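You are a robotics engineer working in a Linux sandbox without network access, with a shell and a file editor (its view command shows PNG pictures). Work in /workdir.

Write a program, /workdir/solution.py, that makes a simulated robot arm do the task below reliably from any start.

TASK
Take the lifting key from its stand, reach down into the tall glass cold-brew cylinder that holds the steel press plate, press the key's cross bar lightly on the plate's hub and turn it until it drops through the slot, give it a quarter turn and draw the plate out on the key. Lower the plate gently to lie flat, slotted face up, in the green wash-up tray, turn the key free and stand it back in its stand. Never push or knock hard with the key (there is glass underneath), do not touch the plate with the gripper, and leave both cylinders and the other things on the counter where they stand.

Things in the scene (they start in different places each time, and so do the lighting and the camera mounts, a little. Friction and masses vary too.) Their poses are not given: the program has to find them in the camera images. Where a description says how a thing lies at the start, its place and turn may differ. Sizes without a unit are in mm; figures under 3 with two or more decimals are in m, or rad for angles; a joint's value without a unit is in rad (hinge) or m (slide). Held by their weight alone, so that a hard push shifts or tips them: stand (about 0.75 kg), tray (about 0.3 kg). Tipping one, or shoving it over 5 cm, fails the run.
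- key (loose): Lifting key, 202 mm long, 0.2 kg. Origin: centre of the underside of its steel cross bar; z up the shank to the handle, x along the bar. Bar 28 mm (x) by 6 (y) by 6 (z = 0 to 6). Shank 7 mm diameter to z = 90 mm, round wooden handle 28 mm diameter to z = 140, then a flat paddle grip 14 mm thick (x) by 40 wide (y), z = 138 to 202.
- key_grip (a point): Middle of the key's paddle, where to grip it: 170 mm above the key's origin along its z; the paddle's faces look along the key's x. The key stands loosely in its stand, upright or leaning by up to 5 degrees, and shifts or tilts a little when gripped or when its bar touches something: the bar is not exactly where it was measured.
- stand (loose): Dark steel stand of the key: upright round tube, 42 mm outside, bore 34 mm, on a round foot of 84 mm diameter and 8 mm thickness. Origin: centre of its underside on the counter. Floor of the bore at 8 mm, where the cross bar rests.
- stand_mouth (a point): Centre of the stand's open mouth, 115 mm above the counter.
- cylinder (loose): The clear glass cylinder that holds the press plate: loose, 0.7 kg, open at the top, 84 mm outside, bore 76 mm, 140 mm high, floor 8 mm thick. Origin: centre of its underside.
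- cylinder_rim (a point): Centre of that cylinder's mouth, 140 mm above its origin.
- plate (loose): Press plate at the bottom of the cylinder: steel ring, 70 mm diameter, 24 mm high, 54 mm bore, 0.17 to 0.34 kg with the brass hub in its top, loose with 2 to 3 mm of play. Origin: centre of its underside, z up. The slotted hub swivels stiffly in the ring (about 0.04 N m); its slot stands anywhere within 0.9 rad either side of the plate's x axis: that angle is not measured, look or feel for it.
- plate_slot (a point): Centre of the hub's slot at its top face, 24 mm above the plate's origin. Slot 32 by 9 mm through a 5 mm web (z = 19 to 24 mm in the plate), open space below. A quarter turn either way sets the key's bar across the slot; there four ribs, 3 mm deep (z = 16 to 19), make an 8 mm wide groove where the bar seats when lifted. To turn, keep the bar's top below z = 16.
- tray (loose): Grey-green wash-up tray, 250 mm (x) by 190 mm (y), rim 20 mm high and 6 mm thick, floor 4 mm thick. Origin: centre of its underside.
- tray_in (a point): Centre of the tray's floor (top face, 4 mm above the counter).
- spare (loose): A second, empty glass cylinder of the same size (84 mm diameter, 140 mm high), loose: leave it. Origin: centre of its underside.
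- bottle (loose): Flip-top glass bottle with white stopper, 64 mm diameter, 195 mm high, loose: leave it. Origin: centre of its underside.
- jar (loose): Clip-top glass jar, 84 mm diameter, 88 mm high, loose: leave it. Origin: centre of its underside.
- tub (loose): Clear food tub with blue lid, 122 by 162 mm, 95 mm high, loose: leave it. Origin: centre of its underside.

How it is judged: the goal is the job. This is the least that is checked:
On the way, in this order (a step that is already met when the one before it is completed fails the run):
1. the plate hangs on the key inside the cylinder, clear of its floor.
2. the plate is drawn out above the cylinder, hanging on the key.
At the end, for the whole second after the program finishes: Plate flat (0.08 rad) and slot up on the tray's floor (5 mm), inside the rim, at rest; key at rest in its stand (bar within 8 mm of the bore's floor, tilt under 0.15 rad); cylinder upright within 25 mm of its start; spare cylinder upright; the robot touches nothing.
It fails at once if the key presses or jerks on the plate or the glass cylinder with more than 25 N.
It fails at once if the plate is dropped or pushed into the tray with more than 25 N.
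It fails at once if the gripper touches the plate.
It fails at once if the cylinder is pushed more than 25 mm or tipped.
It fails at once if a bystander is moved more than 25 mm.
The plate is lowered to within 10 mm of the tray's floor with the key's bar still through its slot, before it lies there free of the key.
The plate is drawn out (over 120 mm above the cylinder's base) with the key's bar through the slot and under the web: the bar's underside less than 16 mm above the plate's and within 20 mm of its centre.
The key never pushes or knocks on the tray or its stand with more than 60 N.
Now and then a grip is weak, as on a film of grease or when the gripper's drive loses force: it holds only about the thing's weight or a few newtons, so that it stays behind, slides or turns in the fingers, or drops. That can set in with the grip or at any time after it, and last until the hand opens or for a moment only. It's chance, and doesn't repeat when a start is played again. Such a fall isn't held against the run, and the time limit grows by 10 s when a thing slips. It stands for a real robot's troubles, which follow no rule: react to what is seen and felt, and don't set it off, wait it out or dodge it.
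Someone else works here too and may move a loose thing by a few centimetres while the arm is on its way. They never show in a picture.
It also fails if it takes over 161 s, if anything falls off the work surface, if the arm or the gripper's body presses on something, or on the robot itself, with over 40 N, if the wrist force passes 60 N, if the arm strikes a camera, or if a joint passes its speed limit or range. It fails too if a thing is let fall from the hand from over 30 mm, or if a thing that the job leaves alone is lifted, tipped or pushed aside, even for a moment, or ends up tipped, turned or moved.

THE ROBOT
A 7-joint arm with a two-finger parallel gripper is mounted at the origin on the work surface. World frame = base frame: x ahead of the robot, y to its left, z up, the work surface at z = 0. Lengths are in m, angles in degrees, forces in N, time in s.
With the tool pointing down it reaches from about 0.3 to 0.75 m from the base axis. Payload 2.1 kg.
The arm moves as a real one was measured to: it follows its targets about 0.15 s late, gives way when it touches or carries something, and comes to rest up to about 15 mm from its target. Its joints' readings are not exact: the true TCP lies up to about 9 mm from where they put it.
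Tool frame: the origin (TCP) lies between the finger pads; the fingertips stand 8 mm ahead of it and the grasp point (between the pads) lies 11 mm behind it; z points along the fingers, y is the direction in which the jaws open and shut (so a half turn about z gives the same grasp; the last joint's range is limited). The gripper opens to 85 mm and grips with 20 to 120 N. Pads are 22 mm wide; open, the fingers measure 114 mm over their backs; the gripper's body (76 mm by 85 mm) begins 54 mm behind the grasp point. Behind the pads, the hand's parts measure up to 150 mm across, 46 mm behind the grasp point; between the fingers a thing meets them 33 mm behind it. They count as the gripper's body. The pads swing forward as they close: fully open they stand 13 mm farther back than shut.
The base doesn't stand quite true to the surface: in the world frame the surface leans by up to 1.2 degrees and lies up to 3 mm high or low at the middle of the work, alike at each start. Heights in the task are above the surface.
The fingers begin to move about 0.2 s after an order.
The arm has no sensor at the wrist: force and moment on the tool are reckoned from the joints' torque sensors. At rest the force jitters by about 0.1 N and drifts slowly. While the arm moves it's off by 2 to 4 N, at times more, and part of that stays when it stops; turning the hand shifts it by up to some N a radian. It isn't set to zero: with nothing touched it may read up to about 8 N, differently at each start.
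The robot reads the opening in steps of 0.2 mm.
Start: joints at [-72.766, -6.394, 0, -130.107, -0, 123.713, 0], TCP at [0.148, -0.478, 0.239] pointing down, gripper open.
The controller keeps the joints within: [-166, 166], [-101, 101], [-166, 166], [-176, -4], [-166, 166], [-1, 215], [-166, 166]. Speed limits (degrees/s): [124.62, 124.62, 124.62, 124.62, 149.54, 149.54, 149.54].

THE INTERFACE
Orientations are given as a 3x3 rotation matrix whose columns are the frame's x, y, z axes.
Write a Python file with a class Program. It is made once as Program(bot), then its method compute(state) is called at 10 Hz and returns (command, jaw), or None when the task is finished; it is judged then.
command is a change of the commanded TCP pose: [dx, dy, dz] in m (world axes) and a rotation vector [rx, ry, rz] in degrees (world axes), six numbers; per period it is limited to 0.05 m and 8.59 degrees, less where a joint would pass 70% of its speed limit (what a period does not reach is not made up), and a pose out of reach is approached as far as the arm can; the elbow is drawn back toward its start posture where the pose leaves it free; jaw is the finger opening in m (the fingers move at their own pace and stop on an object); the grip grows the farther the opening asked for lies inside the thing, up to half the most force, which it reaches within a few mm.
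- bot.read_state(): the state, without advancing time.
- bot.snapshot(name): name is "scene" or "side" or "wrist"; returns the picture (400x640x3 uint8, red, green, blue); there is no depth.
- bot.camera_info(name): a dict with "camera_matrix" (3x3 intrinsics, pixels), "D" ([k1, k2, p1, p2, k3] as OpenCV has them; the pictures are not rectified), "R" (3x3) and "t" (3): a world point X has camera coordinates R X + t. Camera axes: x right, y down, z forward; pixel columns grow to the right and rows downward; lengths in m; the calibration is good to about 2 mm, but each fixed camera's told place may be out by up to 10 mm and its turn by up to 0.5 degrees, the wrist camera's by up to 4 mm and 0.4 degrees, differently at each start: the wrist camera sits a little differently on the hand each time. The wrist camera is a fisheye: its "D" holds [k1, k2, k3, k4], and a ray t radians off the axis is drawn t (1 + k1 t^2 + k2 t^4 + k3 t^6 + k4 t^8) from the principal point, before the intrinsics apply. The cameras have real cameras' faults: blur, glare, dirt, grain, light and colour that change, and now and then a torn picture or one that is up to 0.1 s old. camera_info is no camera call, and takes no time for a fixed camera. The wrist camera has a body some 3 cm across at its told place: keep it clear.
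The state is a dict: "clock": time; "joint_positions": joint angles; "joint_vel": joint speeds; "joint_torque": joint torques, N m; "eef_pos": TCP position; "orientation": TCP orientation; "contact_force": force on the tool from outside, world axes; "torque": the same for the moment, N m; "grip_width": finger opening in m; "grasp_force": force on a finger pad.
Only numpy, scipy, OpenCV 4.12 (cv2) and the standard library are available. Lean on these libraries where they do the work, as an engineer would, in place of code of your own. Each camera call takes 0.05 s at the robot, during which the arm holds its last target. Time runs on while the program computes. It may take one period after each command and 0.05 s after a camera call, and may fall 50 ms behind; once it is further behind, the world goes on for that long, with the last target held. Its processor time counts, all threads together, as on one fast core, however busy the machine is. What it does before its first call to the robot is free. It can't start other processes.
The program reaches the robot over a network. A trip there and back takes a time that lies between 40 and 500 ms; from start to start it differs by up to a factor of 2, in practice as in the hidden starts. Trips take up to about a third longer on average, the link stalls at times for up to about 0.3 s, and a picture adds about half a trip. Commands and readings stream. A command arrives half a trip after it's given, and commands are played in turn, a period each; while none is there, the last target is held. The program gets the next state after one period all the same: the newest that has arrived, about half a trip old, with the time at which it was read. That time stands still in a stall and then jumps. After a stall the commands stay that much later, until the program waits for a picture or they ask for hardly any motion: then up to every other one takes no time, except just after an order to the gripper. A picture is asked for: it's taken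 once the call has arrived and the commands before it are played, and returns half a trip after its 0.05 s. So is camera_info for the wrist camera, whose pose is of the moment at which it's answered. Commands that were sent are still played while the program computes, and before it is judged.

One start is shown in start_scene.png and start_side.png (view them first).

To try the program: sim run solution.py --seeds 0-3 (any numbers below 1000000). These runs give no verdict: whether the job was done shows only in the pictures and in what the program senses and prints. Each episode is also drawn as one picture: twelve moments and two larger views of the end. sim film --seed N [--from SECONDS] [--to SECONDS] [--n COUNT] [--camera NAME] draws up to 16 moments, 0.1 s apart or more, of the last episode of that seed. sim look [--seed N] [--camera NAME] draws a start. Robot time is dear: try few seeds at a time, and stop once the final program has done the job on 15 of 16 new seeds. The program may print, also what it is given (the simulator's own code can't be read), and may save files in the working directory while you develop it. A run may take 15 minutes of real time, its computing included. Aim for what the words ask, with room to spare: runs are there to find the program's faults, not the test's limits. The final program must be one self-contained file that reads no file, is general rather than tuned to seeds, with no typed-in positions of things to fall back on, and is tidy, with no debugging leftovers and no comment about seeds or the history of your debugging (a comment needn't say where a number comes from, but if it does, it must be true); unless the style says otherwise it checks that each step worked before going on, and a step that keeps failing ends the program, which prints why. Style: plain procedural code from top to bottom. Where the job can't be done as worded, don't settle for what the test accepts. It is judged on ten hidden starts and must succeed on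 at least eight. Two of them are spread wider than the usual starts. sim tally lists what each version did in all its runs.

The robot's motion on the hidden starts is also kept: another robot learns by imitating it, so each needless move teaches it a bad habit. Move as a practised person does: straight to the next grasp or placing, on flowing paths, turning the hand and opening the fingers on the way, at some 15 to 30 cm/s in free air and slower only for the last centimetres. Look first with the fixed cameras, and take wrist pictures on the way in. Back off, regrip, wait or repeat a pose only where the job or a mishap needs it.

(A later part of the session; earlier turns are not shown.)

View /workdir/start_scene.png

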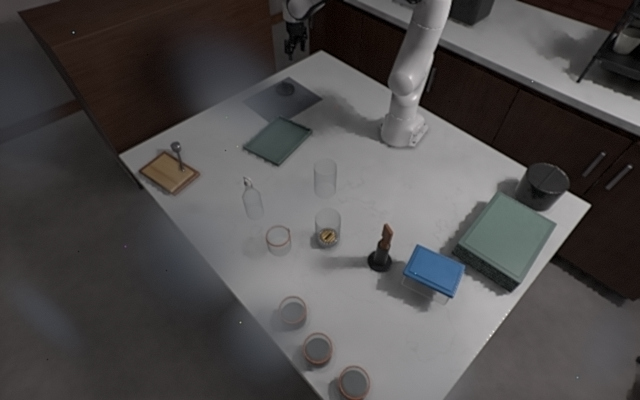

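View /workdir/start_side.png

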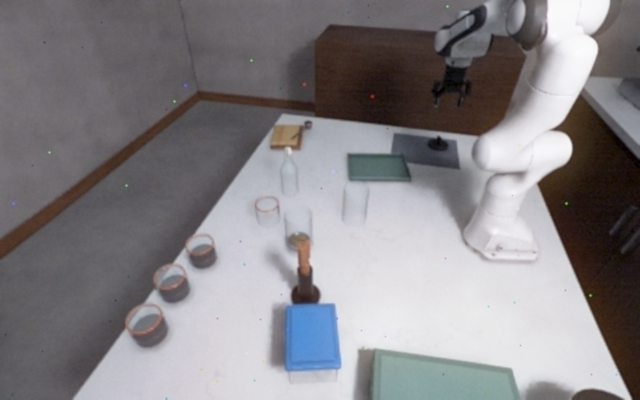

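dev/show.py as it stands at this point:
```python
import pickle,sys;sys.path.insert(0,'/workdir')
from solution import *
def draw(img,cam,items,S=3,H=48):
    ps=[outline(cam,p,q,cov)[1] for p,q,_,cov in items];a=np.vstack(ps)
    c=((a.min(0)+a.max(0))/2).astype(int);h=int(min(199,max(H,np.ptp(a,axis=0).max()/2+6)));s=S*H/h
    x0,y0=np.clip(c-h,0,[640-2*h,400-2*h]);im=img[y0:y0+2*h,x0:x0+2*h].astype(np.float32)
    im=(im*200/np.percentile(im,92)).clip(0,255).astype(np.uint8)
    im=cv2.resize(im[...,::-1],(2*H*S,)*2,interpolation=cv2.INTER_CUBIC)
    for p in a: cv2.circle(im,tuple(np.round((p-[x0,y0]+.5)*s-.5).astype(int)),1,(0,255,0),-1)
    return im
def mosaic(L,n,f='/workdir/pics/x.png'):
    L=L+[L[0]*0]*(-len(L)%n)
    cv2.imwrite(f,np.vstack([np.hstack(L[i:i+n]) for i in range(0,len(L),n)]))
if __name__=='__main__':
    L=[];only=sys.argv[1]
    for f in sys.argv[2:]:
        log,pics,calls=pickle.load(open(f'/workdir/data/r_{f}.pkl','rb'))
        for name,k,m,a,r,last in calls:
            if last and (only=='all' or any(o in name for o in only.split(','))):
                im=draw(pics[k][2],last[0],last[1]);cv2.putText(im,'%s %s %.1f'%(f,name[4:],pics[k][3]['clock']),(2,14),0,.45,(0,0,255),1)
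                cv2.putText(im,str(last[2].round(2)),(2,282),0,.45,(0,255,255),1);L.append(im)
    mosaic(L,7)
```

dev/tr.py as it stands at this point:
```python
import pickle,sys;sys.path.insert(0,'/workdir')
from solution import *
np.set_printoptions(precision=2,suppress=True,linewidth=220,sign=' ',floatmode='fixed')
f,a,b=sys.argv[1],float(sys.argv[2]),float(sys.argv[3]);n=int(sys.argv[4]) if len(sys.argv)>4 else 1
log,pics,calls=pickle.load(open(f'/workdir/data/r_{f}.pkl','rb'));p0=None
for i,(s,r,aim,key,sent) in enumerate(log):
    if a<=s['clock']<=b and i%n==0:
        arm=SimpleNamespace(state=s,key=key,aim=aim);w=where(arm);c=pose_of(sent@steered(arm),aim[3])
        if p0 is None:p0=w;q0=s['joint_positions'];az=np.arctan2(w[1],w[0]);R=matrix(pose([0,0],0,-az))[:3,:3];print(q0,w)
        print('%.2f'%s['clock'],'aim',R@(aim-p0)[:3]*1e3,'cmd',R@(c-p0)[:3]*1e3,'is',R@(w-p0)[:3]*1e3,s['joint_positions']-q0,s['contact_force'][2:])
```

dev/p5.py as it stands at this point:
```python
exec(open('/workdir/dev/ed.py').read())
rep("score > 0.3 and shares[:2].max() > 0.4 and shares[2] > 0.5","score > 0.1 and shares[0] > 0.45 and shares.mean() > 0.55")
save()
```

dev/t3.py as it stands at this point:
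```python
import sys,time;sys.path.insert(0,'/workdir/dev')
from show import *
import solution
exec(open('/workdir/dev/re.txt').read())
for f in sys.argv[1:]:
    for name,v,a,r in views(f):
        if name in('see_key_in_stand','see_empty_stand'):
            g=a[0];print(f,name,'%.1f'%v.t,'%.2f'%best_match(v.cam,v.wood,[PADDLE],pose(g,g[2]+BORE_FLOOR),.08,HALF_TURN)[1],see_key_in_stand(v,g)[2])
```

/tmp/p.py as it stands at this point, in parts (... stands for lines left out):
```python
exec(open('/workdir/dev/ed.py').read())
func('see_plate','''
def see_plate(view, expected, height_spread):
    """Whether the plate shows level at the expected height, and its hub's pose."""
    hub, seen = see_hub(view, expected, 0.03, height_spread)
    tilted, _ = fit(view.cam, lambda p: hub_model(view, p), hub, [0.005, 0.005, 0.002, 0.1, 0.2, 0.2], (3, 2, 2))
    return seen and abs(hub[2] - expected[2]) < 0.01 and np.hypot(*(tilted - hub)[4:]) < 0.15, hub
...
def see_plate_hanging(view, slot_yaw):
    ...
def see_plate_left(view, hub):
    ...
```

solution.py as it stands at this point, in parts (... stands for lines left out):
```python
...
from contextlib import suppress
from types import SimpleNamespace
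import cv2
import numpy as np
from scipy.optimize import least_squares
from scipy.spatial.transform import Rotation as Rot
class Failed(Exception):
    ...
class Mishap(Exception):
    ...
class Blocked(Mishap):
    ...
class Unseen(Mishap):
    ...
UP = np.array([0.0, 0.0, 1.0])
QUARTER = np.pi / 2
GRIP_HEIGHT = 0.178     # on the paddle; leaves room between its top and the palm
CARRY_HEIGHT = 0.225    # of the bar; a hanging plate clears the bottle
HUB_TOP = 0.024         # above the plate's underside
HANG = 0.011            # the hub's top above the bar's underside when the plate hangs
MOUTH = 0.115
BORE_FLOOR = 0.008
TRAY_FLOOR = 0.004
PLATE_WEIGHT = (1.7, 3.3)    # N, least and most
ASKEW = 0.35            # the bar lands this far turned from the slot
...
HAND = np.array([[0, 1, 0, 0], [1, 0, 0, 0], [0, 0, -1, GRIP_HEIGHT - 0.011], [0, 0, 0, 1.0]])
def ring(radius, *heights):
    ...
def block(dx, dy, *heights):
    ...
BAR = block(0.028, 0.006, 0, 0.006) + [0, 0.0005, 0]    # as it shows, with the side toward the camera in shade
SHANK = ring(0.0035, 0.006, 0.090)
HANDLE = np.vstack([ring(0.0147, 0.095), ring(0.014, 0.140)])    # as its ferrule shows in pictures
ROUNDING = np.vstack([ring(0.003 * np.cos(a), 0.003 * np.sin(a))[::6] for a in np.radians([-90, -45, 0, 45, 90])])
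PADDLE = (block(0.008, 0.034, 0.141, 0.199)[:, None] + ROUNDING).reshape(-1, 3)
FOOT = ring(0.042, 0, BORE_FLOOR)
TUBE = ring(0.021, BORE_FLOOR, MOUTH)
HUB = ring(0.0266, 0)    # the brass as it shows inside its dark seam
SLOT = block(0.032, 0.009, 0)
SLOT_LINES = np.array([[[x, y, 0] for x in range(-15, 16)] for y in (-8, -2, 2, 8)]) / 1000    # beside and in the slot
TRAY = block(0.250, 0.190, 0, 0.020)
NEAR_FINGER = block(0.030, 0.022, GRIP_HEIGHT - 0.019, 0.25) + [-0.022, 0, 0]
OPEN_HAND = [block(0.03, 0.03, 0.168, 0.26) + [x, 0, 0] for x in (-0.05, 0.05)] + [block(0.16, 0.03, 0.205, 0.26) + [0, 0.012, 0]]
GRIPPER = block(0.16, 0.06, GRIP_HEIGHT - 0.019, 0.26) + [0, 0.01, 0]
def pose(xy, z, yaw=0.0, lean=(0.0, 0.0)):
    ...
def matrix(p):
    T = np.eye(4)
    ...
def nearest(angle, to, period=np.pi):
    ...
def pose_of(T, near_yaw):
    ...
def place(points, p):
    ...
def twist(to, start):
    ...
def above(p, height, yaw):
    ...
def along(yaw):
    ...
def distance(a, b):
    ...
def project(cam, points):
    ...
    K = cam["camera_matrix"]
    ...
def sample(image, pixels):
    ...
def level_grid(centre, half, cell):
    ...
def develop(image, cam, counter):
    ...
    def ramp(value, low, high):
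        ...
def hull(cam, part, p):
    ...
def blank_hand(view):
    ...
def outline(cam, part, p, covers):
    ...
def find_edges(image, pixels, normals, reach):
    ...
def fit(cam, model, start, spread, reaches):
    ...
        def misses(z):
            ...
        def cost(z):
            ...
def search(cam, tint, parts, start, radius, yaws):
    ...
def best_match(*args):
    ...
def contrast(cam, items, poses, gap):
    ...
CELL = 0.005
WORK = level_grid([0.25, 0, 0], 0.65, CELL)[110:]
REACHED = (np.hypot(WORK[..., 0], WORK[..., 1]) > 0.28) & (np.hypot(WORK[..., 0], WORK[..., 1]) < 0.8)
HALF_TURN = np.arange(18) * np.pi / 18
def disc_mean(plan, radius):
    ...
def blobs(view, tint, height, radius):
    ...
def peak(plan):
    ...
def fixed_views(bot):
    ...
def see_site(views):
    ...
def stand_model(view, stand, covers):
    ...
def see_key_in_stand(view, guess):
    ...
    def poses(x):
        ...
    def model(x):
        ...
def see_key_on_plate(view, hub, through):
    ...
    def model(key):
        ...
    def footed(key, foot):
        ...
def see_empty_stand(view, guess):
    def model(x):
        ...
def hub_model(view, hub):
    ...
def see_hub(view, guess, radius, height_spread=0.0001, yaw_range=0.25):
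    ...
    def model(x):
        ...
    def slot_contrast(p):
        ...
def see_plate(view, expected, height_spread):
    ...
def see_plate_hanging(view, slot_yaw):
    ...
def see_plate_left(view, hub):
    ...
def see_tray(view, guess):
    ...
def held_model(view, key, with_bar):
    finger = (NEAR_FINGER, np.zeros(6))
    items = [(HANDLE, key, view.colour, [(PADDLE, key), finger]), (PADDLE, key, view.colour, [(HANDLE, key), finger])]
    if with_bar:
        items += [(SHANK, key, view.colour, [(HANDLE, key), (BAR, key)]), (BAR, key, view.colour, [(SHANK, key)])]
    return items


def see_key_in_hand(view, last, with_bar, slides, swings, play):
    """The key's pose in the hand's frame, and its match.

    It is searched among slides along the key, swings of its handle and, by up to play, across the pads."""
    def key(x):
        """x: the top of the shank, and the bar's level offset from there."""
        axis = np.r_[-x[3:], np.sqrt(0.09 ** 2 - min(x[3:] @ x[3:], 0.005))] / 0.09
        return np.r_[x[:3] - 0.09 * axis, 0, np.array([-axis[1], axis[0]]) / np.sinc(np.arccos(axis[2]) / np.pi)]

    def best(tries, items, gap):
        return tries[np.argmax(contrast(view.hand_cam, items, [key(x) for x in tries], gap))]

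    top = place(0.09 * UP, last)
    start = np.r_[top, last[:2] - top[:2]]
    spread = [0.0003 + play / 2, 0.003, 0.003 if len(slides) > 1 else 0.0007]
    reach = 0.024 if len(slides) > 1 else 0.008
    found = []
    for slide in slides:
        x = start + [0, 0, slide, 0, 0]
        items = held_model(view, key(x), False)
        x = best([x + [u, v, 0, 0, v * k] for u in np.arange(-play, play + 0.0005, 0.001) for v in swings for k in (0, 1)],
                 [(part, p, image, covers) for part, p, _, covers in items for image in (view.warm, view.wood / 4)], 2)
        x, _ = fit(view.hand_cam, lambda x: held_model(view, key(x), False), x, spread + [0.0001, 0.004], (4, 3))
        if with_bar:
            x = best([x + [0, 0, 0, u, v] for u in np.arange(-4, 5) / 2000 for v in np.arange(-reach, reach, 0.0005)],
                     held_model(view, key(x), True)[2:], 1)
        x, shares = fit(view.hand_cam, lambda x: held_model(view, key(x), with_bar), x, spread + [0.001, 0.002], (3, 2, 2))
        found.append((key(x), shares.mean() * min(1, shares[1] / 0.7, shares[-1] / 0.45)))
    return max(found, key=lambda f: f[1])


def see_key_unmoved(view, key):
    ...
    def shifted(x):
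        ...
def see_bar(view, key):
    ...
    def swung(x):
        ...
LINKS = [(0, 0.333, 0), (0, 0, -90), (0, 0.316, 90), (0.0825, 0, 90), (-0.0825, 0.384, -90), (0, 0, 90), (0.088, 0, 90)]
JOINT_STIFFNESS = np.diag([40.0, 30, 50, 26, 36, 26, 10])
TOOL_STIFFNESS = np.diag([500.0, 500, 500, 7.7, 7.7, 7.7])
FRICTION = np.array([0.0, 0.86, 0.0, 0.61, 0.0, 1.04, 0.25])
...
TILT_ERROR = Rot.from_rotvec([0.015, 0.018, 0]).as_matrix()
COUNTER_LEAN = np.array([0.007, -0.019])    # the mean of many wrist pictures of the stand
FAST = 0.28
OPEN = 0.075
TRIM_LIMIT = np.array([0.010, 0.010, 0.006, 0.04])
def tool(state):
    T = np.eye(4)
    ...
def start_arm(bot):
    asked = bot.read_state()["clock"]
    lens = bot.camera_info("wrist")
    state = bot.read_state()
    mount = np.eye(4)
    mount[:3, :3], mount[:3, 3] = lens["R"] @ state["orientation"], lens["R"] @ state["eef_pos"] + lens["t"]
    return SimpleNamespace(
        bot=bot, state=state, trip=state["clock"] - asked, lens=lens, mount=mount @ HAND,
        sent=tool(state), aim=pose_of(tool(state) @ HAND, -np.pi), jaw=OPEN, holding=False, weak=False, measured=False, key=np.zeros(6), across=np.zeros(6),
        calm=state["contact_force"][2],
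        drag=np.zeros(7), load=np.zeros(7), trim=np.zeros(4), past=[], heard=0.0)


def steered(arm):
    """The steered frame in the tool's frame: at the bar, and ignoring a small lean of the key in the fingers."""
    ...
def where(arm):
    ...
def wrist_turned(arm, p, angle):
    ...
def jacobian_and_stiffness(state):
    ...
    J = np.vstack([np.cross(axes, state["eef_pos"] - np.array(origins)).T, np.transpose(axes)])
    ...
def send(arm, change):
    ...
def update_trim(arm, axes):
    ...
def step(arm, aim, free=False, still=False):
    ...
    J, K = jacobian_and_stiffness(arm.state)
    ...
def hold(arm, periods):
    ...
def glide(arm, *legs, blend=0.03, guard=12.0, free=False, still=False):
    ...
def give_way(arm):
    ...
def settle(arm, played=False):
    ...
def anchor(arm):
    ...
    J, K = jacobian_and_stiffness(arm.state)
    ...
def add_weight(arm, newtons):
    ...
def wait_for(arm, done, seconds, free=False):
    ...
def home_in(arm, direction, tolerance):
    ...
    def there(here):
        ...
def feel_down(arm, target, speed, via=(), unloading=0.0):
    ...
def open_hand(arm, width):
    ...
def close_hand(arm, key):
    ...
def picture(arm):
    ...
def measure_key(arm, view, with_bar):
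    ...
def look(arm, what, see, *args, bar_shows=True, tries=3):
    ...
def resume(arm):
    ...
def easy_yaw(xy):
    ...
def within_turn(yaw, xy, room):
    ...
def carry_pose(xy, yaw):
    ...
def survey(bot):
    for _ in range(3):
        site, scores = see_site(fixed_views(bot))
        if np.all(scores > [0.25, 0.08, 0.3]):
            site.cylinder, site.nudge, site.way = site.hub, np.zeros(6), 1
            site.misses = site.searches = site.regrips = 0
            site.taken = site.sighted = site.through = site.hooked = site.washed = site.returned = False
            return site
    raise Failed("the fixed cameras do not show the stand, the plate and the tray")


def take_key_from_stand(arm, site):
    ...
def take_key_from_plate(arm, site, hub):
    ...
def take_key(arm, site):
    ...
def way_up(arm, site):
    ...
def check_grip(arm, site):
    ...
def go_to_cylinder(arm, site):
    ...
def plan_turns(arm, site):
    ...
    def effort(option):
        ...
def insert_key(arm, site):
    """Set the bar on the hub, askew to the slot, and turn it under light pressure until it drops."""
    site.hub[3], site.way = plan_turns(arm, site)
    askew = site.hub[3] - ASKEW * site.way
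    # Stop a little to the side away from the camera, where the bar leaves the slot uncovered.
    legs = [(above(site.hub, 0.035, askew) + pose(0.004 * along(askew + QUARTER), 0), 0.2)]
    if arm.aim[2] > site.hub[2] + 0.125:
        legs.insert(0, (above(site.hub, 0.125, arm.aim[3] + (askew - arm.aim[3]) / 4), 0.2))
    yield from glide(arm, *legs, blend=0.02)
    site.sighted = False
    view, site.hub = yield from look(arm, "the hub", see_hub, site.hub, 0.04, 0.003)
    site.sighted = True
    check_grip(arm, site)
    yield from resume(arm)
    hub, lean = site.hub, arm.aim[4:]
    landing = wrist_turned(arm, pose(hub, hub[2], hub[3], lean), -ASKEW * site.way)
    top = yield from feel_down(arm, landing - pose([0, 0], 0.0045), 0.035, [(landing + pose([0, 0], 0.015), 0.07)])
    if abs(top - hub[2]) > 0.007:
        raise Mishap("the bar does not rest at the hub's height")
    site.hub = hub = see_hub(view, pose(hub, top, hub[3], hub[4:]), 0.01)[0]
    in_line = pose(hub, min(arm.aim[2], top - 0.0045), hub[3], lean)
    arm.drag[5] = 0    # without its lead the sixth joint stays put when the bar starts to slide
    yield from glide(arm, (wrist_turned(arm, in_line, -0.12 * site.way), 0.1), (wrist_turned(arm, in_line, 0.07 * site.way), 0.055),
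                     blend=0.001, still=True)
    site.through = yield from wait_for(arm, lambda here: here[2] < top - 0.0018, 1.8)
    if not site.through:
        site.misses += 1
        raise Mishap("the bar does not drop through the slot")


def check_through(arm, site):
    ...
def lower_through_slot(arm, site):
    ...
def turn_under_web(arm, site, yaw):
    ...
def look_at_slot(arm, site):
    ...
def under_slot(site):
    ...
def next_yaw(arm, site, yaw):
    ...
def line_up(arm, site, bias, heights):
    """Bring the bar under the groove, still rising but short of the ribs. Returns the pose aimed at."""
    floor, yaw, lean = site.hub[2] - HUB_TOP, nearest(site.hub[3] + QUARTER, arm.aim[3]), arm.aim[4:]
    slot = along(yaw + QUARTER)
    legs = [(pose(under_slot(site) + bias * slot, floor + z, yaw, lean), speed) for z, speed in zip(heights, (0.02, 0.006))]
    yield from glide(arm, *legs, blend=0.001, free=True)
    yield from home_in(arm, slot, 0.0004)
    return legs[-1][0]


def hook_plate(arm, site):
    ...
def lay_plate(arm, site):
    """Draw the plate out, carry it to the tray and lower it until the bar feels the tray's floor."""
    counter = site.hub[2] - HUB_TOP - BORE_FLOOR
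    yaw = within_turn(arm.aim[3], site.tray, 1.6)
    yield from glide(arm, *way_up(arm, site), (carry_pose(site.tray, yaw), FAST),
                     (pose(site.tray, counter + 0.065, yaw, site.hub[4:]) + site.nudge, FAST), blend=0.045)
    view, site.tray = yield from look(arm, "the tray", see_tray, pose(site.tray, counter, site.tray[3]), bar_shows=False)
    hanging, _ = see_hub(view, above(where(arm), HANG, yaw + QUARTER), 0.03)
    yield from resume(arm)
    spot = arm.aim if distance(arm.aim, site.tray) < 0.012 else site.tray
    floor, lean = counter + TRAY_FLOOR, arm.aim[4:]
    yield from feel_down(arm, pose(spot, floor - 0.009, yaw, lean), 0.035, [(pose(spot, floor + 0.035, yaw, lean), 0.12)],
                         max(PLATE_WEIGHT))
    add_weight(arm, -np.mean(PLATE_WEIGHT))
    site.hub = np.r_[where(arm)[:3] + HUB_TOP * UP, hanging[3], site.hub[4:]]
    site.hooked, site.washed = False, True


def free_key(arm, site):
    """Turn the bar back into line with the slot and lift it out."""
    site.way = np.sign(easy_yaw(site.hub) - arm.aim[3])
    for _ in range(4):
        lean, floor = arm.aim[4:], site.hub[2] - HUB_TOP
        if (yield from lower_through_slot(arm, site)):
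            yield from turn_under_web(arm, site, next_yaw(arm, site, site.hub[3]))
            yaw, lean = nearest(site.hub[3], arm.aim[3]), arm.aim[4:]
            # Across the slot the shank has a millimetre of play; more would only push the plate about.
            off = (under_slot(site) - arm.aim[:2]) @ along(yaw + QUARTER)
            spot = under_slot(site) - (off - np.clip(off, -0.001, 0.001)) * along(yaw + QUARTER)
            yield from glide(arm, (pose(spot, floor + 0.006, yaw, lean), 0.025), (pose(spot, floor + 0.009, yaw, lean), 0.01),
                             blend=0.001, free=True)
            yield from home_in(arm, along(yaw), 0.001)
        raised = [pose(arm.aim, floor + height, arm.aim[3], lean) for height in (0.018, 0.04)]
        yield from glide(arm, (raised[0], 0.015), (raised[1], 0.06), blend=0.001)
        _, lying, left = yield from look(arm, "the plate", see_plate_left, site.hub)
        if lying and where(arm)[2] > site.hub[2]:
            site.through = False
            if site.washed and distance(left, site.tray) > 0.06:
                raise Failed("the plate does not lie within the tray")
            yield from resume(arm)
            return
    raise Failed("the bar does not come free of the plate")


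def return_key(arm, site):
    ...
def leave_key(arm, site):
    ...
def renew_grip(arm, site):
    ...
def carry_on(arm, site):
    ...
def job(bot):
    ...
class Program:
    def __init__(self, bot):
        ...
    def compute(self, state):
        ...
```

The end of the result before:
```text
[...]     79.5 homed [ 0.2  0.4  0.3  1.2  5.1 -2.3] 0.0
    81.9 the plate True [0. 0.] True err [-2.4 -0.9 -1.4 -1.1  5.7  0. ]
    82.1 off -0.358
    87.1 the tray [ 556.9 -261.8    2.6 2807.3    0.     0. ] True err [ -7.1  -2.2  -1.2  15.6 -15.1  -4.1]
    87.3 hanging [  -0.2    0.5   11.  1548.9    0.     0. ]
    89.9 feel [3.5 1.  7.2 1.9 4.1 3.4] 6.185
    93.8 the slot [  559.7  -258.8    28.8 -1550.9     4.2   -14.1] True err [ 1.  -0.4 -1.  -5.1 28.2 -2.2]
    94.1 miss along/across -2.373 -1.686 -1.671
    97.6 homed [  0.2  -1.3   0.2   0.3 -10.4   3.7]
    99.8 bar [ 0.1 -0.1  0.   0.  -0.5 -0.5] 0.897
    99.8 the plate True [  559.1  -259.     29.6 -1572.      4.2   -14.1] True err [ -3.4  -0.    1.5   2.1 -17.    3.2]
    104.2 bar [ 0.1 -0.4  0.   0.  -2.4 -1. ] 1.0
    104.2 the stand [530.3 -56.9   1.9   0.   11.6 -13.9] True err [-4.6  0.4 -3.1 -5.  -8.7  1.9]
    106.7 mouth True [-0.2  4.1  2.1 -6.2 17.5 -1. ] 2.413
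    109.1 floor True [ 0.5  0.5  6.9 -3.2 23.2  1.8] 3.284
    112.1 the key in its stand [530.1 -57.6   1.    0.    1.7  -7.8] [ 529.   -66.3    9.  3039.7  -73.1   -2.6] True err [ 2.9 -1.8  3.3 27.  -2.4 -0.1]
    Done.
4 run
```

```bash
cd /workdir && awk 'length>120{print FILENAME":"NR": "length": "$0}' solution.py; python3 -m pyflakes solution.py 2>&1 | head; python3 - <<'EOF'
import ast,re,collections
s=open('/workdir/solution.py').read()
t=ast.parse(s)
names=[n.name for n in t.body if isinstance(n,(ast.FunctionDef,ast.ClassDef))]+[x.id for n in t.body if isinstance(n,ast.Assign) for x in n.targets]
for n in names:
    if len(re.findall(r'\b'+n+r'\b',s))<2: print('unused',n)
for f in ast.walk(t):
    if isinstance(f,ast.FunctionDef):
        st={n.id for n in ast.walk(f) if isinstance(n,ast.Name) and isinstance(n.ctx,ast.Store)}|{a.arg for a in f.args.args}
        ld={n.id for n in ast.walk(f) if isinstance(n,ast.Name) and isinstance(n.ctx,ast.Load)}
        if st-ld-{'_'}: print(f.name,st-ld-{'_'})
at=collections.Counter((n.attr,type(n.ctx).__name__) for n in ast.walk(t) if isinstance(n,ast.Attribute))
print([a for a,c in at if c=='Store' and (a,'Load') not in at])
for k in 'grey warm wooden yellow shade colour dark wood brass green'.split(): print(k,at[(k,'Load')],end='; ')
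EOF
```

```text
solution.py:71: 130: OPEN_HAND = [block(0.03, 0.03, 0.168, 0.26) + [x, 0, 0] for x in (-0.05, 0.05)] + [block(0.16, 0.03, 0.205, 0.26) + [0, 0.012, 0]]
solution.py:313: 121:     stand, stand_score = peak(sum(disc_mean(np.sqrt(blobs(v, v.dark, BORE_FLOOR, 0.04) * blobs(v, v.wood, 0.165, 0.025)),
solution.py:363: 132:     """Poses of the hub and of a key left leaning through its slot or else on top of it, and whether the key matches the picture."""
solution.py:397: 125:     leans = [np.r_[x[:3], 0, guess[4:] + [u, v]] for u in np.linspace(-0.04, 0.04, 17) for v in np.linspace(-0.04, 0.04, 17)]
solution.py:477: 123:         x = best([x + [u, v, 0, 0, v * k] for u in np.arange(-play, play + 0.0005, 0.001) for v in swings for k in (0, 1)],
solution.py:483: 123:         x, shares = fit(view.hand_cam, lambda x: held_model(view, key(x), with_bar), x, spread + [0.001, 0.002], (3, 2, 2))
solution.py:495: 133:     items = [(part, p, image, covers) for part, p, _, covers in held_model(view, key, False) for image in (view.warm, view.wood / 4)]
solution.py:539: 156:         sent=tool(state), aim=pose_of(tool(state) @ HAND, -np.pi), jaw=OPEN, holding=False, weak=False, measured=False, key=np.zeros(6), across=np.zeros(6),
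solution.py:602: 129:     change = twist(matrix(aim + np.r_[arm.trim, 0, 0]) @ back, arm.sent) + J @ np.linalg.solve(K, arm.load + FRICTION * arm.drag)
solution.py:736: 122:     """Bring the key's pose in the hand up to date, if the picture allows. A key that has moved marks the grip as weak."""
solution.py:749: 129:         slid, better = see_key_in_hand(view, arm.key, with_bar, np.arange(-36, 13, 6) / 1000, np.arange(-30, 31, 2) / 1000, play)
solution.py:860: 140:         plates.append(pose(here if distance(here, site.tray) < 0.06 else site.tray, site.hub[2] - BORE_FLOOR + TRAY_FLOOR, 0, site.hub[4:]))
solution.py:877: 128:         legs = [(above(site.stand, height, yaw), speed) for height, speed in ((0.05, 0.1), (0.135, 0.2)) if height > arm.aim[2]]
solution.py:943: 132:     yield from glide(arm, (wrist_turned(arm, in_line, -0.12 * site.way), 0.1), (wrist_turned(arm, in_line, 0.07 * site.way), 0.055),
solution.py:1007: 124:     legs = [(pose(under_slot(site) + bias * slot, floor + z, yaw, lean), speed) for z, speed in zip(heights, (0.02, 0.006))]
solution.py:1046: 121:     view, site.tray = yield from look(arm, "the tray", see_tray, pose(site.tray, counter, site.tray[3]), bar_shows=False)
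solution.py:1051: 122:     yield from feel_down(arm, pose(spot, floor - 0.009, yaw, lean), 0.035, [(pose(spot, floor + 0.035, yaw, lean), 0.12)],
solution.py:1069: 126:             yield from glide(arm, (pose(spot, floor + 0.006, yaw, lean), 0.025), (pose(spot, floor + 0.009, yaw, lean), 0.01),
solution.py:1100: 136:     yield from glide(arm, (pose(mouth, mouth[2] + 0.03, yaw, lean), 0.12), (pose(mouth, mouth[2] - 0.009, yaw, lean), 0.04), blend=0.01)
unused Program
[]
grey 1; warm 3; wooden 2; yellow 3; shade 3; colour 6; dark 4; wood 9; brass 3; green 2;
```

```bash
cd /workdir && export OMP_NUM_THREADS=1; grep -E " mouth " dev/runs.log | tail -32; cat > dev/t14.py <<'EOF'
import sys,time;sys.path.insert(0,'/workdir/dev')
from show import *
exec(open('/workdir/dev/re.txt').read())
for f in sys.argv[1:]:
  try:
    tt=None
    for name,v,a,r in views(f):
        if name=='see_tray': tt=v.t
        if name=='see_hub' and v.t==tt:
            print(f,'%.1f'%v.t,r[1],'%.2f'%best_match(v.cam,v.brass,[HUB],a[0],0.02,[0])[1],end=' | ')
  except Exception as e: print(f,'x',end=' | ')
EOF
python3 dev/t14.py $(ls -t data | head -44 | sed 's/r_//;s/.pkl//'); python3 dev/tr.py 13121 44.5 48 1 | cut -c1-170
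```

```text
    90.1 mouth True [-0.4 -0.8  2.7 -0.2 -4.   5.7] -2.056
    98.0 mouth True [-0.3 -0.6  3.  -0.4 -3.7  5.2] 0.921
    51.9 mouth True [ 0.4 -0.7  1.2 -5.1 -2.5  8.8] 1.221
    78.0 mouth True [ 0.5 -1.9  2.6 -4.1 -3.2  4. ] 1.509
    61.4 mouth True [ -1.   -0.6   3.  -15.5  -2.6   7.8] 0.797
    55.0 mouth True [  0.5  -4.3   1.6   1.7 -12.2   3.3] 0.747
    60.5 mouth True [  0.7  -2.1   2.5 -10.4  -2.9   4. ] 0.937
    52.0 mouth True [  0.1   2.7   3.9 -11.1   9.9   3.7] 1.21
    57.3 mouth True [  0.5  -1.    2.5 -11.6  -0.3   6. ] -0.344
    55.6 mouth True [ 0.4 -0.7  3.5 -7.1 -2.3  6.7] -0.554
    59.6 mouth True [ 0.  -1.7  2.2 -3.4 -2.7  6.8] -2.348
    52.1 mouth True [-2.6  3.2  2.4 -3.  10.6 12.6] -0.725
    74.0 mouth False [-0.1 -0.9  8.2 -7.6 -5.2  1.9] 8.177
    78.9 mouth True [-1.2 -0.3 -0.7 -3.8 -1.   3.7] -2.049
    62.2 mouth True [-0.1  0.4  3.7 -1.3 -1.1 13.5] 0.354
    96.2 mouth True [  0.3  -3.2   3.8   1.2 -11.6   0.3] 0.184
    82.6 mouth True [-1.5 -0.1  2.3 -0.5  1.   7.1] -1.509
    93.4 mouth True [  0.3  -0.8   3.6 -15.6  -7.6   5.8] 1.804
    76.4 mouth True [-0.7 -0.1  1.1 -0.7 -6.9 -4.2] -1.185
    97.5 mouth True [  0.1  -2.3   1.5   2.6 -13.7  -7. ] -0.199
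    90.9 mouth True [-1.3  0.4  4.3 -6.6  2.3  7.3] -0.919
    47.7 mouth True [ 0.3 -3.7  2.6  1.  -8.4 -4.6] -1.466
    53.4 mouth True [-1.1 -1.8  4.7 -2.9 -3.7  6.2] -0.932
    53.9 mouth True [-0.9 -0.1  3.3  8.4 -1.8 13.2] -1.937
    57.1 mouth True [-0.2 -1.7  4.  -4.7 -2.9  1.7] -0.911
    64.9 mouth True [-1.3  0.3  2.1 -1.6  1.9  7.8] -1.369
    62.6 mouth True [  1.   -3.9   3.8   1.  -14.3  -5.5] 0.702
    44.2 mouth True [ -0.5   0.3   5.    2.1 -10.5  -6.4] -0.296
    92.1 mouth True [-2.3  0.3  4.9 -1.3  0.9 -0.2] -1.633
    47.5 mouth False [  1.8  -4.2   6.7   8.3 -21.8   8. ] 11.222
    52.6 mouth True [-2.  -0.2  3.8 -1.8 -2.2  4.2] 1.753
    106.7 mouth True [-0.2  4.1  2.1 -6.2 17.5 -1. ] 2.413
13121 87.1 True 0.86 | 13119 73.5 True 0.87 | 13120 43.0 True 0.86 | 13122 44.5 True 0.83 | 7398 37.8 True 0.84 | 7396 35.2 True 0.86 | 7394 36.0 True 0.82 | 32581 79.3 True 0.81 | 32578 68.6 True 0.81 | 32577 57.6 True 0.81 | 26189 76.6 True 0.83 | 26194 75.8 True 0.86 | 26190 62.9 True 0.81 | 17337 41.5 True 0.83 | 17339 53.2 True 0.86 | 12398 45.6 True 0.84 | 5640 57.5 True 0.86 | 408 40.0 True 0.82 | 405 38.5 True 0.81 | 415 35.8 True 0.84 | 406 36.4 True 0.85 | 26698 58.7 True 0.85 | 26693 42.3 True 0.79 | 26695 34.3 True 0.82 | 26696 36.6 True 0.84 | 21259 35.7 True 0.84 | 21258 57.0 True 0.77 | 21261 43.0 True 0.83 | 21256 33.7 True 0.86 | [  10.98  -12.22  -13.35 -121.85   -3.12  111.89  -85.39] [ 0.50 -0.03  0.17 -0.10  0.01 -0.02]
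44.85 aim [ 1.32 -1.31 -1.16] cmd [12.17 -3.27 -0.32] is [ 0.00  0.00  0.00] [ 0.00  0.00  0.00  0.00  0.00  0.00  0.00] [-2.31]
44.95 aim [ 5.28 -5.24 -4.64] cmd [16.14 -7.22 -3.80] is [ 0.00  0.00  0.00] [ 0.00 -0.00  0.00  0.00  0.00 -0.00  0.00] [-2.44]
45.03 aim [ 11.76 -11.68 -10.34] cmd [ 22.62 -13.66  -9.50] is [ 0.00  0.00  0.00] [ 0.00 -0.00 -0.00 -0.00  0.00  0.00 -0.00] [-2.18]
45.14 aim [ 18.88 -18.75 -16.60] cmd [ 29.74 -20.73 -15.76] is [ 0.00 -0.00  0.00] [ 0.00 -0.00 -0.00  0.00 -0.00  0.00 -0.00] [-2.25]
45.25 aim [ 23.81 -23.64 -22.05] cmd [ 34.67 -25.63 -21.21] is [-0.00 -0.01 -0.00] [-0.00 -0.00 -0.00 -0.00 -0.00 -0.00 -0.00] [-2.17]
45.36 aim [ 25.52 -25.35 -25.80] cmd [ 35.17 -26.87 -26.65] is [ 0.00  0.00  0.01] [-0.00 -0.00  0.00  0.00  0.00  0.00 -0.00] [-2.15]
45.44 aim [ 26.34 -26.16 -29.10] cmd [ 35.99 -27.68 -29.95] is [ 0.02 -0.11  0.05] [-0.10 -0.00  0.10  0.00 -0.00 -0.00 -0.01] [-2.42]
45.56 aim [ 26.73 -26.55 -32.75] cmd [ 36.37 -28.06 -33.60] is [-0.02 -0.55 -0.18] [-0.40  0.05  0.38  0.01 -0.00  0.00 -0.05] [-2.42]
45.58 aim [ 26.76 -26.58 -36.67] cmd [ 36.40 -28.09 -37.53] is [ 0.04 -0.79 -0.52] [-0.48  0.12  0.44  0.04 -0.00  0.00 -0.07] [-2.07]
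45.74 aim [ 26.76 -26.58 -40.62] cmd [ 36.38 -28.15 -41.56] is [ 4.60 -6.32 -5.90] [-1.25  1.40  0.71  0.59 -0.00  0.45 -0.61] [-2.67]
45.80 aim [ 26.76 -26.58 -44.57] cmd [ 36.37 -28.22 -45.55] is [  7.94 -10.63  -9.21] [-1.67  2.13  0.71  0.87 -0.00  0.87 -1.05] [-2.49]
45.96 aim [ 26.76 -26.58 -48.52] cmd [ 36.33 -28.44 -49.64] is [ 17.96 -24.75 -19.65] [-3.06  4.45  0.71  1.79  0.03  2.11 -2.50] [-2.94]
46.05 aim [ 26.76 -26.58 -52.46] cmd [ 36.32 -28.52 -53.65] is [ 22.42 -29.98 -24.87] [-3.62  5.61  0.71  2.30  0.18  2.63 -3.16] [-3.40]
46.16 aim [ 26.76 -26.58 -56.41] cmd [ 36.31 -28.56 -57.66] is [ 25.08 -32.05 -29.56] [-4.02  6.35  0.80  2.43  0.39  3.16 -3.61] [-2.37]
46.25 aim [ 26.76 -26.58 -60.36] cmd [ 36.31 -28.57 -61.64] is [ 26.03 -32.30 -31.74] [-4.33  6.64  1.05  2.43  0.51  3.42 -3.80] [-2.27]
46.34 aim [ 26.76 -26.58 -62.53] cmd [ 36.34 -26.58 -63.83] is [ 26.65 -32.24 -33.52] [-4.68  6.81  1.36  2.33  0.60  3.68 -3.91] [-1.72]
46.45 aim [ 26.76 -26.58 -62.53] cmd [ 36.36 -25.28 -63.88] is [ 26.67 -32.24 -36.90] [-5.12  6.97  1.75  2.01  0.69  4.15 -4.00] [-2.09]
46.52 aim [ 26.76 -26.58 -62.53] cmd [ 36.43 -24.42 -63.91] is [ 26.49 -32.29 -39.64] [-5.39  7.09  1.99  1.73  0.73  4.51 -4.05] [-2.02]
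46.60 aim [ 26.76 -26.58 -62.53] cmd [ 36.54 -23.83 -63.96] is [ 26.31 -32.36 -43.31] [-5.72  7.26  2.29  1.38  0.78  4.99 -4.10] [-1.73]
46.72 aim [ 26.76 -26.58 -62.53] cmd [ 36.62 -23.40 -64.02] is [ 26.27 -32.49 -48.27] [-6.17  7.50  2.70  0.90  0.84  5.68 -4.17] [-1.29]
46.85 aim [ 26.76 -26.58 -62.53] cmd [ 36.67 -23.04 -64.09] is [ 26.28 -32.68 -53.63] [-6.65  7.76  3.14  0.37  0.90  6.45 -4.24] [-1.35]
46.96 aim [ 26.76 -26.58 -62.53] cmd [ 36.39 -22.81 -64.11] is [ 27.16 -32.69 -55.45] [-7.03  7.84  3.50  0.15  0.94  6.87 -4.27] [ 4.50]
47.05 aim [ 26.76 -26.58 -62.53] cmd [ 36.10 -21.96 -64.12] is [ 27.52 -32.68 -55.52] [-7.33  7.84  3.79  0.12  0.97  6.96 -4.28] [ 7.16]
47.14 aim [ 26.76 -26.58 -62.53] cmd [ 35.86 -21.09 -64.12] is [ 27.69 -32.30 -55.69] [-7.61  7.84  4.11  0.08  0.98  7.02 -4.28] [ 9.22]
47.24 aim [ 26.76 -26.58 -62.53] cmd [ 35.54 -20.43 -64.12] is [ 28.24 -31.65 -55.71] [-7.88  7.84  4.47  0.06  0.98  7.12 -4.28] [ 8.64]
47.34 aim [ 26.76 -26.58 -62.53] cmd [ 35.20 -20.01 -64.12] is [ 28.74 -31.05 -55.63] [-8.15  7.84  4.81  0.05  0.98  7.19 -4.28] [ 8.60]
47.46 aim [ 26.76 -26.58 -62.53] cmd [ 35.00 -19.67 -64.12] is [ 28.77 -30.79 -55.75] [-8.46  7.84  5.16  0.02  0.98  7.22 -4.28] [ 9.10]
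47.55 aim [ 26.76 -26.58 -62.53] cmd [ 35.00 -19.67 -64.12] is [ 28.76 -30.69 -55.85] [-8.69  7.84  5.42  0.00  0.98  7.24 -4.28] [ 8.91]
47.63 aim [ 26.76 -26.58 -62.53] cmd [ 35.00 -19.67 -64.12] is [ 28.76 -30.60 -55.93] [-8.90  7.84  5.64 -0.01  0.98  7.26 -4.28] [ 9.10]
47.75 aim [ 26.76 -26.58 -62.53] cmd [ 35.00 -19.67 -64.12] is [ 28.25 -29.95 -56.76] [-9.17  7.85  5.94 -0.11  1.06  7.32 -4.28] [ 1.74]
47.84 aim [ 26.76 -26.58 -62.53] cmd [ 35.00 -19.67 -64.12] is [ 26.40 -27.11 -62.41] [-9.29  8.05  6.22 -0.69  1.28  7.88 -4.28] [-0.14]
47.96 aim [ 26.76 -26.58 -62.53] cmd [ 35.00 -19.67 -64.12] is [ 25.67 -24.97 -67.25] [-9.44  8.34  6.56 -1.07  1.35  8.39 -4.28] [-1.14]
```

```bash
cd /workdir && cat > /tmp/p.py <<'EOF'
exec(open('/workdir/dev/ed.py').read())
rep('''OPEN_HAND = [block(0.03, 0.03, 0.168, 0.26) + [x, 0, 0] for x in (-0.05, 0.05)] + [block(0.16, 0.03, 0.205, 0.26) + [0, 0.012, 0]]
''','''PALM = block(0.16, 0.03, 0.205, 0.26) + [0, 0.012, 0]
OPEN_HAND = [block(0.03, 0.03, 0.168, 0.26) + [x, 0, 0] for x in (-0.05, 0.05)] + [PALM]
''')
rep('''    stand, stand_score = peak(sum(disc_mean(np.sqrt(blobs(v, v.dark, BORE_FLOOR, 0.04) * blobs(v, v.wood, 0.165, 0.025)),
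                                            0.01) for v in views))
''','''    stands = sum(disc_mean(np.sqrt(blobs(v, v.dark, BORE_FLOOR, 0.04) * blobs(v, v.wood, 0.165, 0.025)), 0.01)
                 for v in views)
    stand, stand_score = peak(stands)
''')
rep('''Poses of the hub and of a key left leaning through its slot or else on top of it, and whether the key matches the picture.''','''Poses of the hub and of a key left leaning through its slot or on top of it, and whether the key matches.''')
rep('''    leans = [np.r_[x[:3], 0, guess[4:] + [u, v]] for u in np.linspace(-0.04, 0.04, 17) for v in np.linspace(-0.04, 0.04, 17)]
''','''    angles = np.linspace(-0.04, 0.04, 17)
    leans = [np.r_[x[:3], 0, guess[4:] + [u, v]] for u in angles for v in angles]
''')
rep('''def see_key_in_hand(''','''def held_tints(view, key):
    """The handle and the paddle, each in the two maps that set wood off from its background."""
    return [(part, p, image, covers) for part, p, _, covers in held_model(view, key, False)
            for image in (view.warm, view.wood / 4)]


def see_key_in_hand(''')
rep('''        items = held_model(view, key(x), False)
        x = best([x + [u, v, 0, 0, v * k] for u in np.arange(-play, play + 0.0005, 0.001) for v in swings for k in (0, 1)],
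                 [(part, p, image, covers) for part, p, _, covers in items for image in (view.warm, view.wood / 4)], 2)
''','''        shifts = np.arange(-play, play + 0.0005, 0.001)
        x = best([x + [u, v, 0, 0, v * k] for u in shifts for v in swings for k in (0, 1)], held_tints(view, key(x)), 2)
''')
rep('''with_bar), x, spread + [0.001, 0.002], (3, 2, 2))''','''with_bar), x,
                        spread + [0.001, 0.002], (3, 2, 2))''')
rep('''    items = [(part, p, image, covers) for part, p, _, covers in held_model(view, key, False) for image in (view.warm, view.wood / 4)]
    x = tries[np.argmax(contrast(view.hand_cam, items,''','''    x = tries[np.argmax(contrast(view.hand_cam, held_tints(view, key),''')
rep('''        bot=bot, state=state, trip=state["clock"] - asked, lens=lens, mount=mount @ HAND,
        sent=tool(state), aim=pose_of(tool(state) @ HAND, -np.pi), jaw=OPEN, holding=False, weak=False, measured=False, key=np.zeros(6), across=np.zeros(6),
        calm=state["contact_force"][2],
        drag=np.zeros(7), load=np.zeros(7), trim=np.zeros(4), past=[], heard=0.0)
''','''        bot=bot, state=state, trip=state["clock"] - asked, lens=lens, mount=mount @ HAND,
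        sent=tool(state), aim=pose_of(tool(state) @ HAND, -np.pi), jaw=OPEN,
        holding=False, weak=False, measured=False,
        key=np.zeros(6), across=np.zeros(6),    # the key's pose in the hand, and the part of it that the pads set
        calm=state["contact_force"][2],         # the force read with nothing touched
        drag=np.zeros(7), load=np.zeros(7),     # each joint's direction of friction, and its steady torque
        trim=np.zeros(4), past=[], heard=0.0)   # feedback on position and yaw, and its memory
''')
rep('''    change = twist(matrix(aim + np.r_[arm.trim, 0, 0]) @ back, arm.sent) + J @ np.linalg.solve(K, arm.load + FRICTION * arm.drag)
''','''    lead = J @ np.linalg.solve(K, arm.load + FRICTION * arm.drag)
    change = twist(matrix(aim + np.r_[arm.trim, 0, 0]) @ back, arm.sent) + lead
''')
rep("Bring the key's pose in the hand up to date, if the picture allows. A key that has moved marks the grip as weak.","Update the key's pose in the hand; a key that has moved marks the grip as weak. Returns whether it shows.")
rep('''        slid, better = see_key_in_hand(view, arm.key, with_bar, np.arange(-36, 13, 6) / 1000, np.arange(-30, 31, 2) / 1000, play)
''','''        slides, swings = np.arange(-36, 13, 6) / 1000, np.arange(-30, 31, 2) / 1000
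        slid, better = see_key_in_hand(view, arm.key, with_bar, slides, swings, play)
''')
rep('''        plates.append(pose(here if distance(here, site.tray) < 0.06 else site.tray, site.hub[2] - BORE_FLOOR + TRAY_FLOOR, 0, site.hub[4:]))
''','''        in_tray = here if distance(here, site.tray) < 0.06 else site.tray
        plates.append(pose(in_tray, site.hub[2] - BORE_FLOOR + TRAY_FLOOR, 0, site.hub[4:]))
''')
rep('''for height, speed in ((0.05, 0.1), (0.135, 0.2)) if height''','''for height, speed in ((0.05, 0.1), (0.135, 0.2))
                if height''')
rep('''0.1), (wrist_turned(arm, in_line, 0.07 * site.way), 0.055),
                     blend''','''0.1),
                     (wrist_turned(arm, in_line, 0.07 * site.way), 0.055), blend''')
rep('''    legs = [(pose(under_slot(site) + bias * slot, floor + z, yaw, lean), speed) for z, speed in zip(heights, (0.02, 0.006))]
    yield from glide(arm, *legs, blend=0.001, free=True)
''','''    low, high = (pose(under_slot(site) + bias * slot, floor + height, yaw, lean) for height in heights)
    yield from glide(arm, (low, 0.02), (high, 0.006), blend=0.001, free=True)
''')
rep("    return legs[-1][0]\n","    return high\n")
rep('''    view, site.tray = yield from look(arm, "the tray", see_tray, pose(site.tray, counter, site.tray[3]), bar_shows=False)
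    hanging, _ = see_hub(view, above(where(arm), HANG, yaw + QUARTER), 0.03)
''','''    site.tray[2] = counter
    view, site.tray = yield from look(arm, "the tray", see_tray, site.tray, bar_shows=False)
    hanging, seen = see_hub(view, above(view.key, HANG, yaw + QUARTER), 0.03)
    if not seen and best_match(view.cam, view.brass, [HUB], hanging, 0.02, [0])[1] < 0.15:
        raise Unseen("the plate does not show on the key")
''')
rep('''0.035, [(pose(spot, floor + 0.035, yaw, lean), 0.12)],
                         max(PLATE_WEIGHT))''','''0.035,
                         [(pose(spot, floor + 0.035, yaw, lean), 0.12)], max(PLATE_WEIGHT))''')
rep('''0.025), (pose(spot, floor + 0.009, yaw, lean), 0.01),
                             blend''','''0.025),
                             (pose(spot, floor + 0.009, yaw, lean), 0.01), blend''')
rep('''0.12), (pose(mouth, mouth[2] - 0.009, yaw, lean), 0.04), blend=0.01)''','''0.12),
                     (pose(mouth, mouth[2] - 0.009, yaw, lean), 0.023), blend=0.01)''')
rep('''            site.cylinder, site.nudge, site.way = site.hub, np.zeros(6), 1
            site.misses = site.searches = site.regrips = 0
''','''            site.cylinder, site.nudge, site.way = site.hub, np.zeros(6), 1
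            site.misses = site.searches = site.regrips = 0
            # How far the job has got: key taken, hub seen from close by, bar through the slot, plate on the key,
            # plate in the tray, key back in its stand.
''')
save()
EOF
python3 /tmp/p.py; grep -v '^ *note(' dev/src.py > solution.py; awk 'length>120{print NR": "length": "$0}' solution.py; python3 -c "import solution"; grep -n "note\b" solution.py; grep -n "#" solution.py | grep -v -- "-----"
```

```text
36:GRIP_HEIGHT = 0.178     # on the paddle; leaves room between its top and the palm
37:CARRY_HEIGHT = 0.225    # of the bar; a hanging plate clears the bottle
38:HUB_TOP = 0.024         # above the plate's underside
39:HANG = 0.011            # the hub's top above the bar's underside when the plate hangs
43:PLATE_WEIGHT = (1.7, 3.3)    # N, least and most
44:ASKEW = 0.35            # the bar lands this far turned from the slot
45:# The key's frame in the tool's frame when it is gripped as planned.
58:# Convex parts as clouds of corner points.
59:BAR = block(0.028, 0.006, 0, 0.006) + [0, 0.0005, 0]    # as it shows, with the side toward the camera in shade
61:HANDLE = np.vstack([ring(0.0147, 0.095), ring(0.014, 0.140)])    # as its ferrule shows in pictures
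66:HUB = ring(0.0266, 0)    # the brass as it shows inside its dark seam
68:SLOT_LINES = np.array([[[x, y, 0] for x in range(-15, 16)] for y in (-8, -2, 2, 8)]) / 1000    # beside and in the slot
520:# Modified DH figures (a, d, alpha); the stiffness and joint friction are a fit to the arm's measured response.
525:# The hand's true tilt differs from the joints' reading by this; measured from wrist pictures taken at two heights.
527:COUNTER_LEAN = np.array([0.007, -0.019])    # the mean of many wrist pictures of the stand
549:        key=np.zeros(6), across=np.zeros(6),    # the key's pose in the hand, and the part of it that the pads set
550:        calm=state["contact_force"][2],         # the force read with nothing touched
551:        drag=np.zeros(7), load=np.zeros(7),     # each joint's direction of friction, and its steady torque
552:        trim=np.zeros(4), past=[], heard=0.0)   # feedback on position and yaw, and its memory
717:        arm.across = arm.key * [1, 0, 0, 0, 0, 1]    # across the pads, every grip is like the last
764:            # A first picture tells so small a slide less well than the grip did.
824:            # How far the job has got: key taken, hub seen from close by, bar through the slot, plate on the key,
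825:            # plate in the tray, key back in its stand.
844:    arm.trim[:2] = 0.7 * overshoot * from_afar    # most of it fades as the elbow settles after the long swing
864:    arm.weak = site.through    # the bar is out of sight, and the groove cannot be found without seeing it
918:    # The pads centre the key, so what is seen of an offset across them is the camera's own.
942:    # Stop a little to the side away from the camera, where the bar leaves the slot uncovered.
959:    arm.drag[5] = 0    # without its lead the sixth joint stays put when the bar starts to slide
1038:        # A shank that bears on the slot's side may drag the plate along, so it takes a second look.
1051:        # A plate that rides on the ribs slides away to the side on which its groove lies.
1086:            # Across the slot the shank has a millimetre of play; more would only push the plate about.
1107:    aside = 0.02 * along(yaw + QUARTER) - 0.025 * along(yaw)    # so that the tube stands out beyond its foot
1125:    # The key never hangs quite along the bore: centre the handle, as far as the bar has room.
1188:                # What did not show is looked at from a little to one side next time.
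```

```bash
cd /workdir && python3 - <<'EOF'
import re,numpy as np
L=[]
for l in open('dev/runs.log'):
    m=re.search(r'the (key in its stand|stand) \[(.*?)\].*True',l)
    if m and len(m[2].split())==6: L.append([float(x) for x in m[2].split()][4:])
L=np.array(L[-90:]);print(len(L),L.mean(0),np.median(L,0),L.std(0))
EOF
sim run solution.py --seeds 100-103 | tee -a dev/final.log
```

```text
90 [  4.36666667 -18.23111111] [  6.4  -17.35] [11.56609028  9.28622211]
seed 100: ran (64.28 s, 2.09 s of it while the program computed)
  peaks (forces smoothed over 0.04 s; joint_speed as a share of its limit): {'wrist_N': 6.09, 'joint_speed': 0.42}
  printed:
    Done.
seed 101: ran (60.13 s, 2.44 s of it while the program computed)
  peaks (forces smoothed over 0.04 s; joint_speed as a share of its limit): {'wrist_N': 7.82, 'joint_speed': 0.41}
  printed:
    Done.
seed 102: ran (58.98 s, 2.54 s of it while the program computed)
  peaks (forces smoothed over 0.04 s; joint_speed as a share of its limit): {'wrist_N': 6.92, 'joint_speed': 0.41}; upsets: ['tray was moved 26 mm at 33.3 s']
  printed:
    Done.
seed 103: ran (66.91 s, 2.95 s of it while the program computed)
  peaks (forces smoothed over 0.04 s; joint_speed as a share of its limit): {'wrist_N': 10.29, 'joint_speed': 0.42}; upsets: ['tray was moved 18 mm at 37.2 s']
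  printed:
    Done.
seed 100 drawn, picture: /workdir/pics/film_70_100.png
seed 101 drawn, picture: /workdir/pics/film_70_101.png
seed 102 drawn, picture: /workdir/pics/film_70_102.png
seed 103 drawn, picture: /workdir/pics/film_70_103.png
4 run
```

```bash
cd /workdir && sed -i 's/# the mean of many wrist pictures of the stand/# typical of what wrist pictures of the stand show/' dev/src.py && grep -v '^ *note(' dev/src.py > solution.py && sim run solution.py --seeds 104-107 | tee -a dev/final.log
```

View /workdir/pics/film_70_100.png

```text
seed 104: ran (57.54 s, 2.82 s of it while the program computed)
  peaks (forces smoothed over 0.04 s; joint_speed as a share of its limit): {'wrist_N': 5.73, 'joint_speed': 0.42}
  printed:
    Done.
seed 105: ran (62.74 s, 2.73 s of it while the program computed)
  peaks (forces smoothed over 0.04 s; joint_speed as a share of its limit): {'wrist_N': 8.73, 'joint_speed': 0.41}; upsets: ['tray was moved 29 mm at 38.1 s']
  printed:
    Done.
seed 106: ran (57.87 s, 2.59 s of it while the program computed)
  peaks (forces smoothed over 0.04 s; joint_speed as a share of its limit): {'wrist_N': 5.72, 'joint_speed': 0.42}
  printed:
    Done.
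seed 107: ran (58.32 s, 2.38 s of it while the program computed)
  peaks (forces smoothed over 0.04 s; joint_speed as a share of its limit): {'wrist_N': 6.42, 'joint_speed': 0.47}
  printed:
    Done.
seed 104 drawn, picture: /workdir/pics/film_74_104.png
seed 105 drawn, picture: /workdir/pics/film_74_105.png
seed 106 drawn, picture: /workdir/pics/film_74_106.png
seed 107 drawn, picture: /workdir/pics/film_74_107.png
4 run
```

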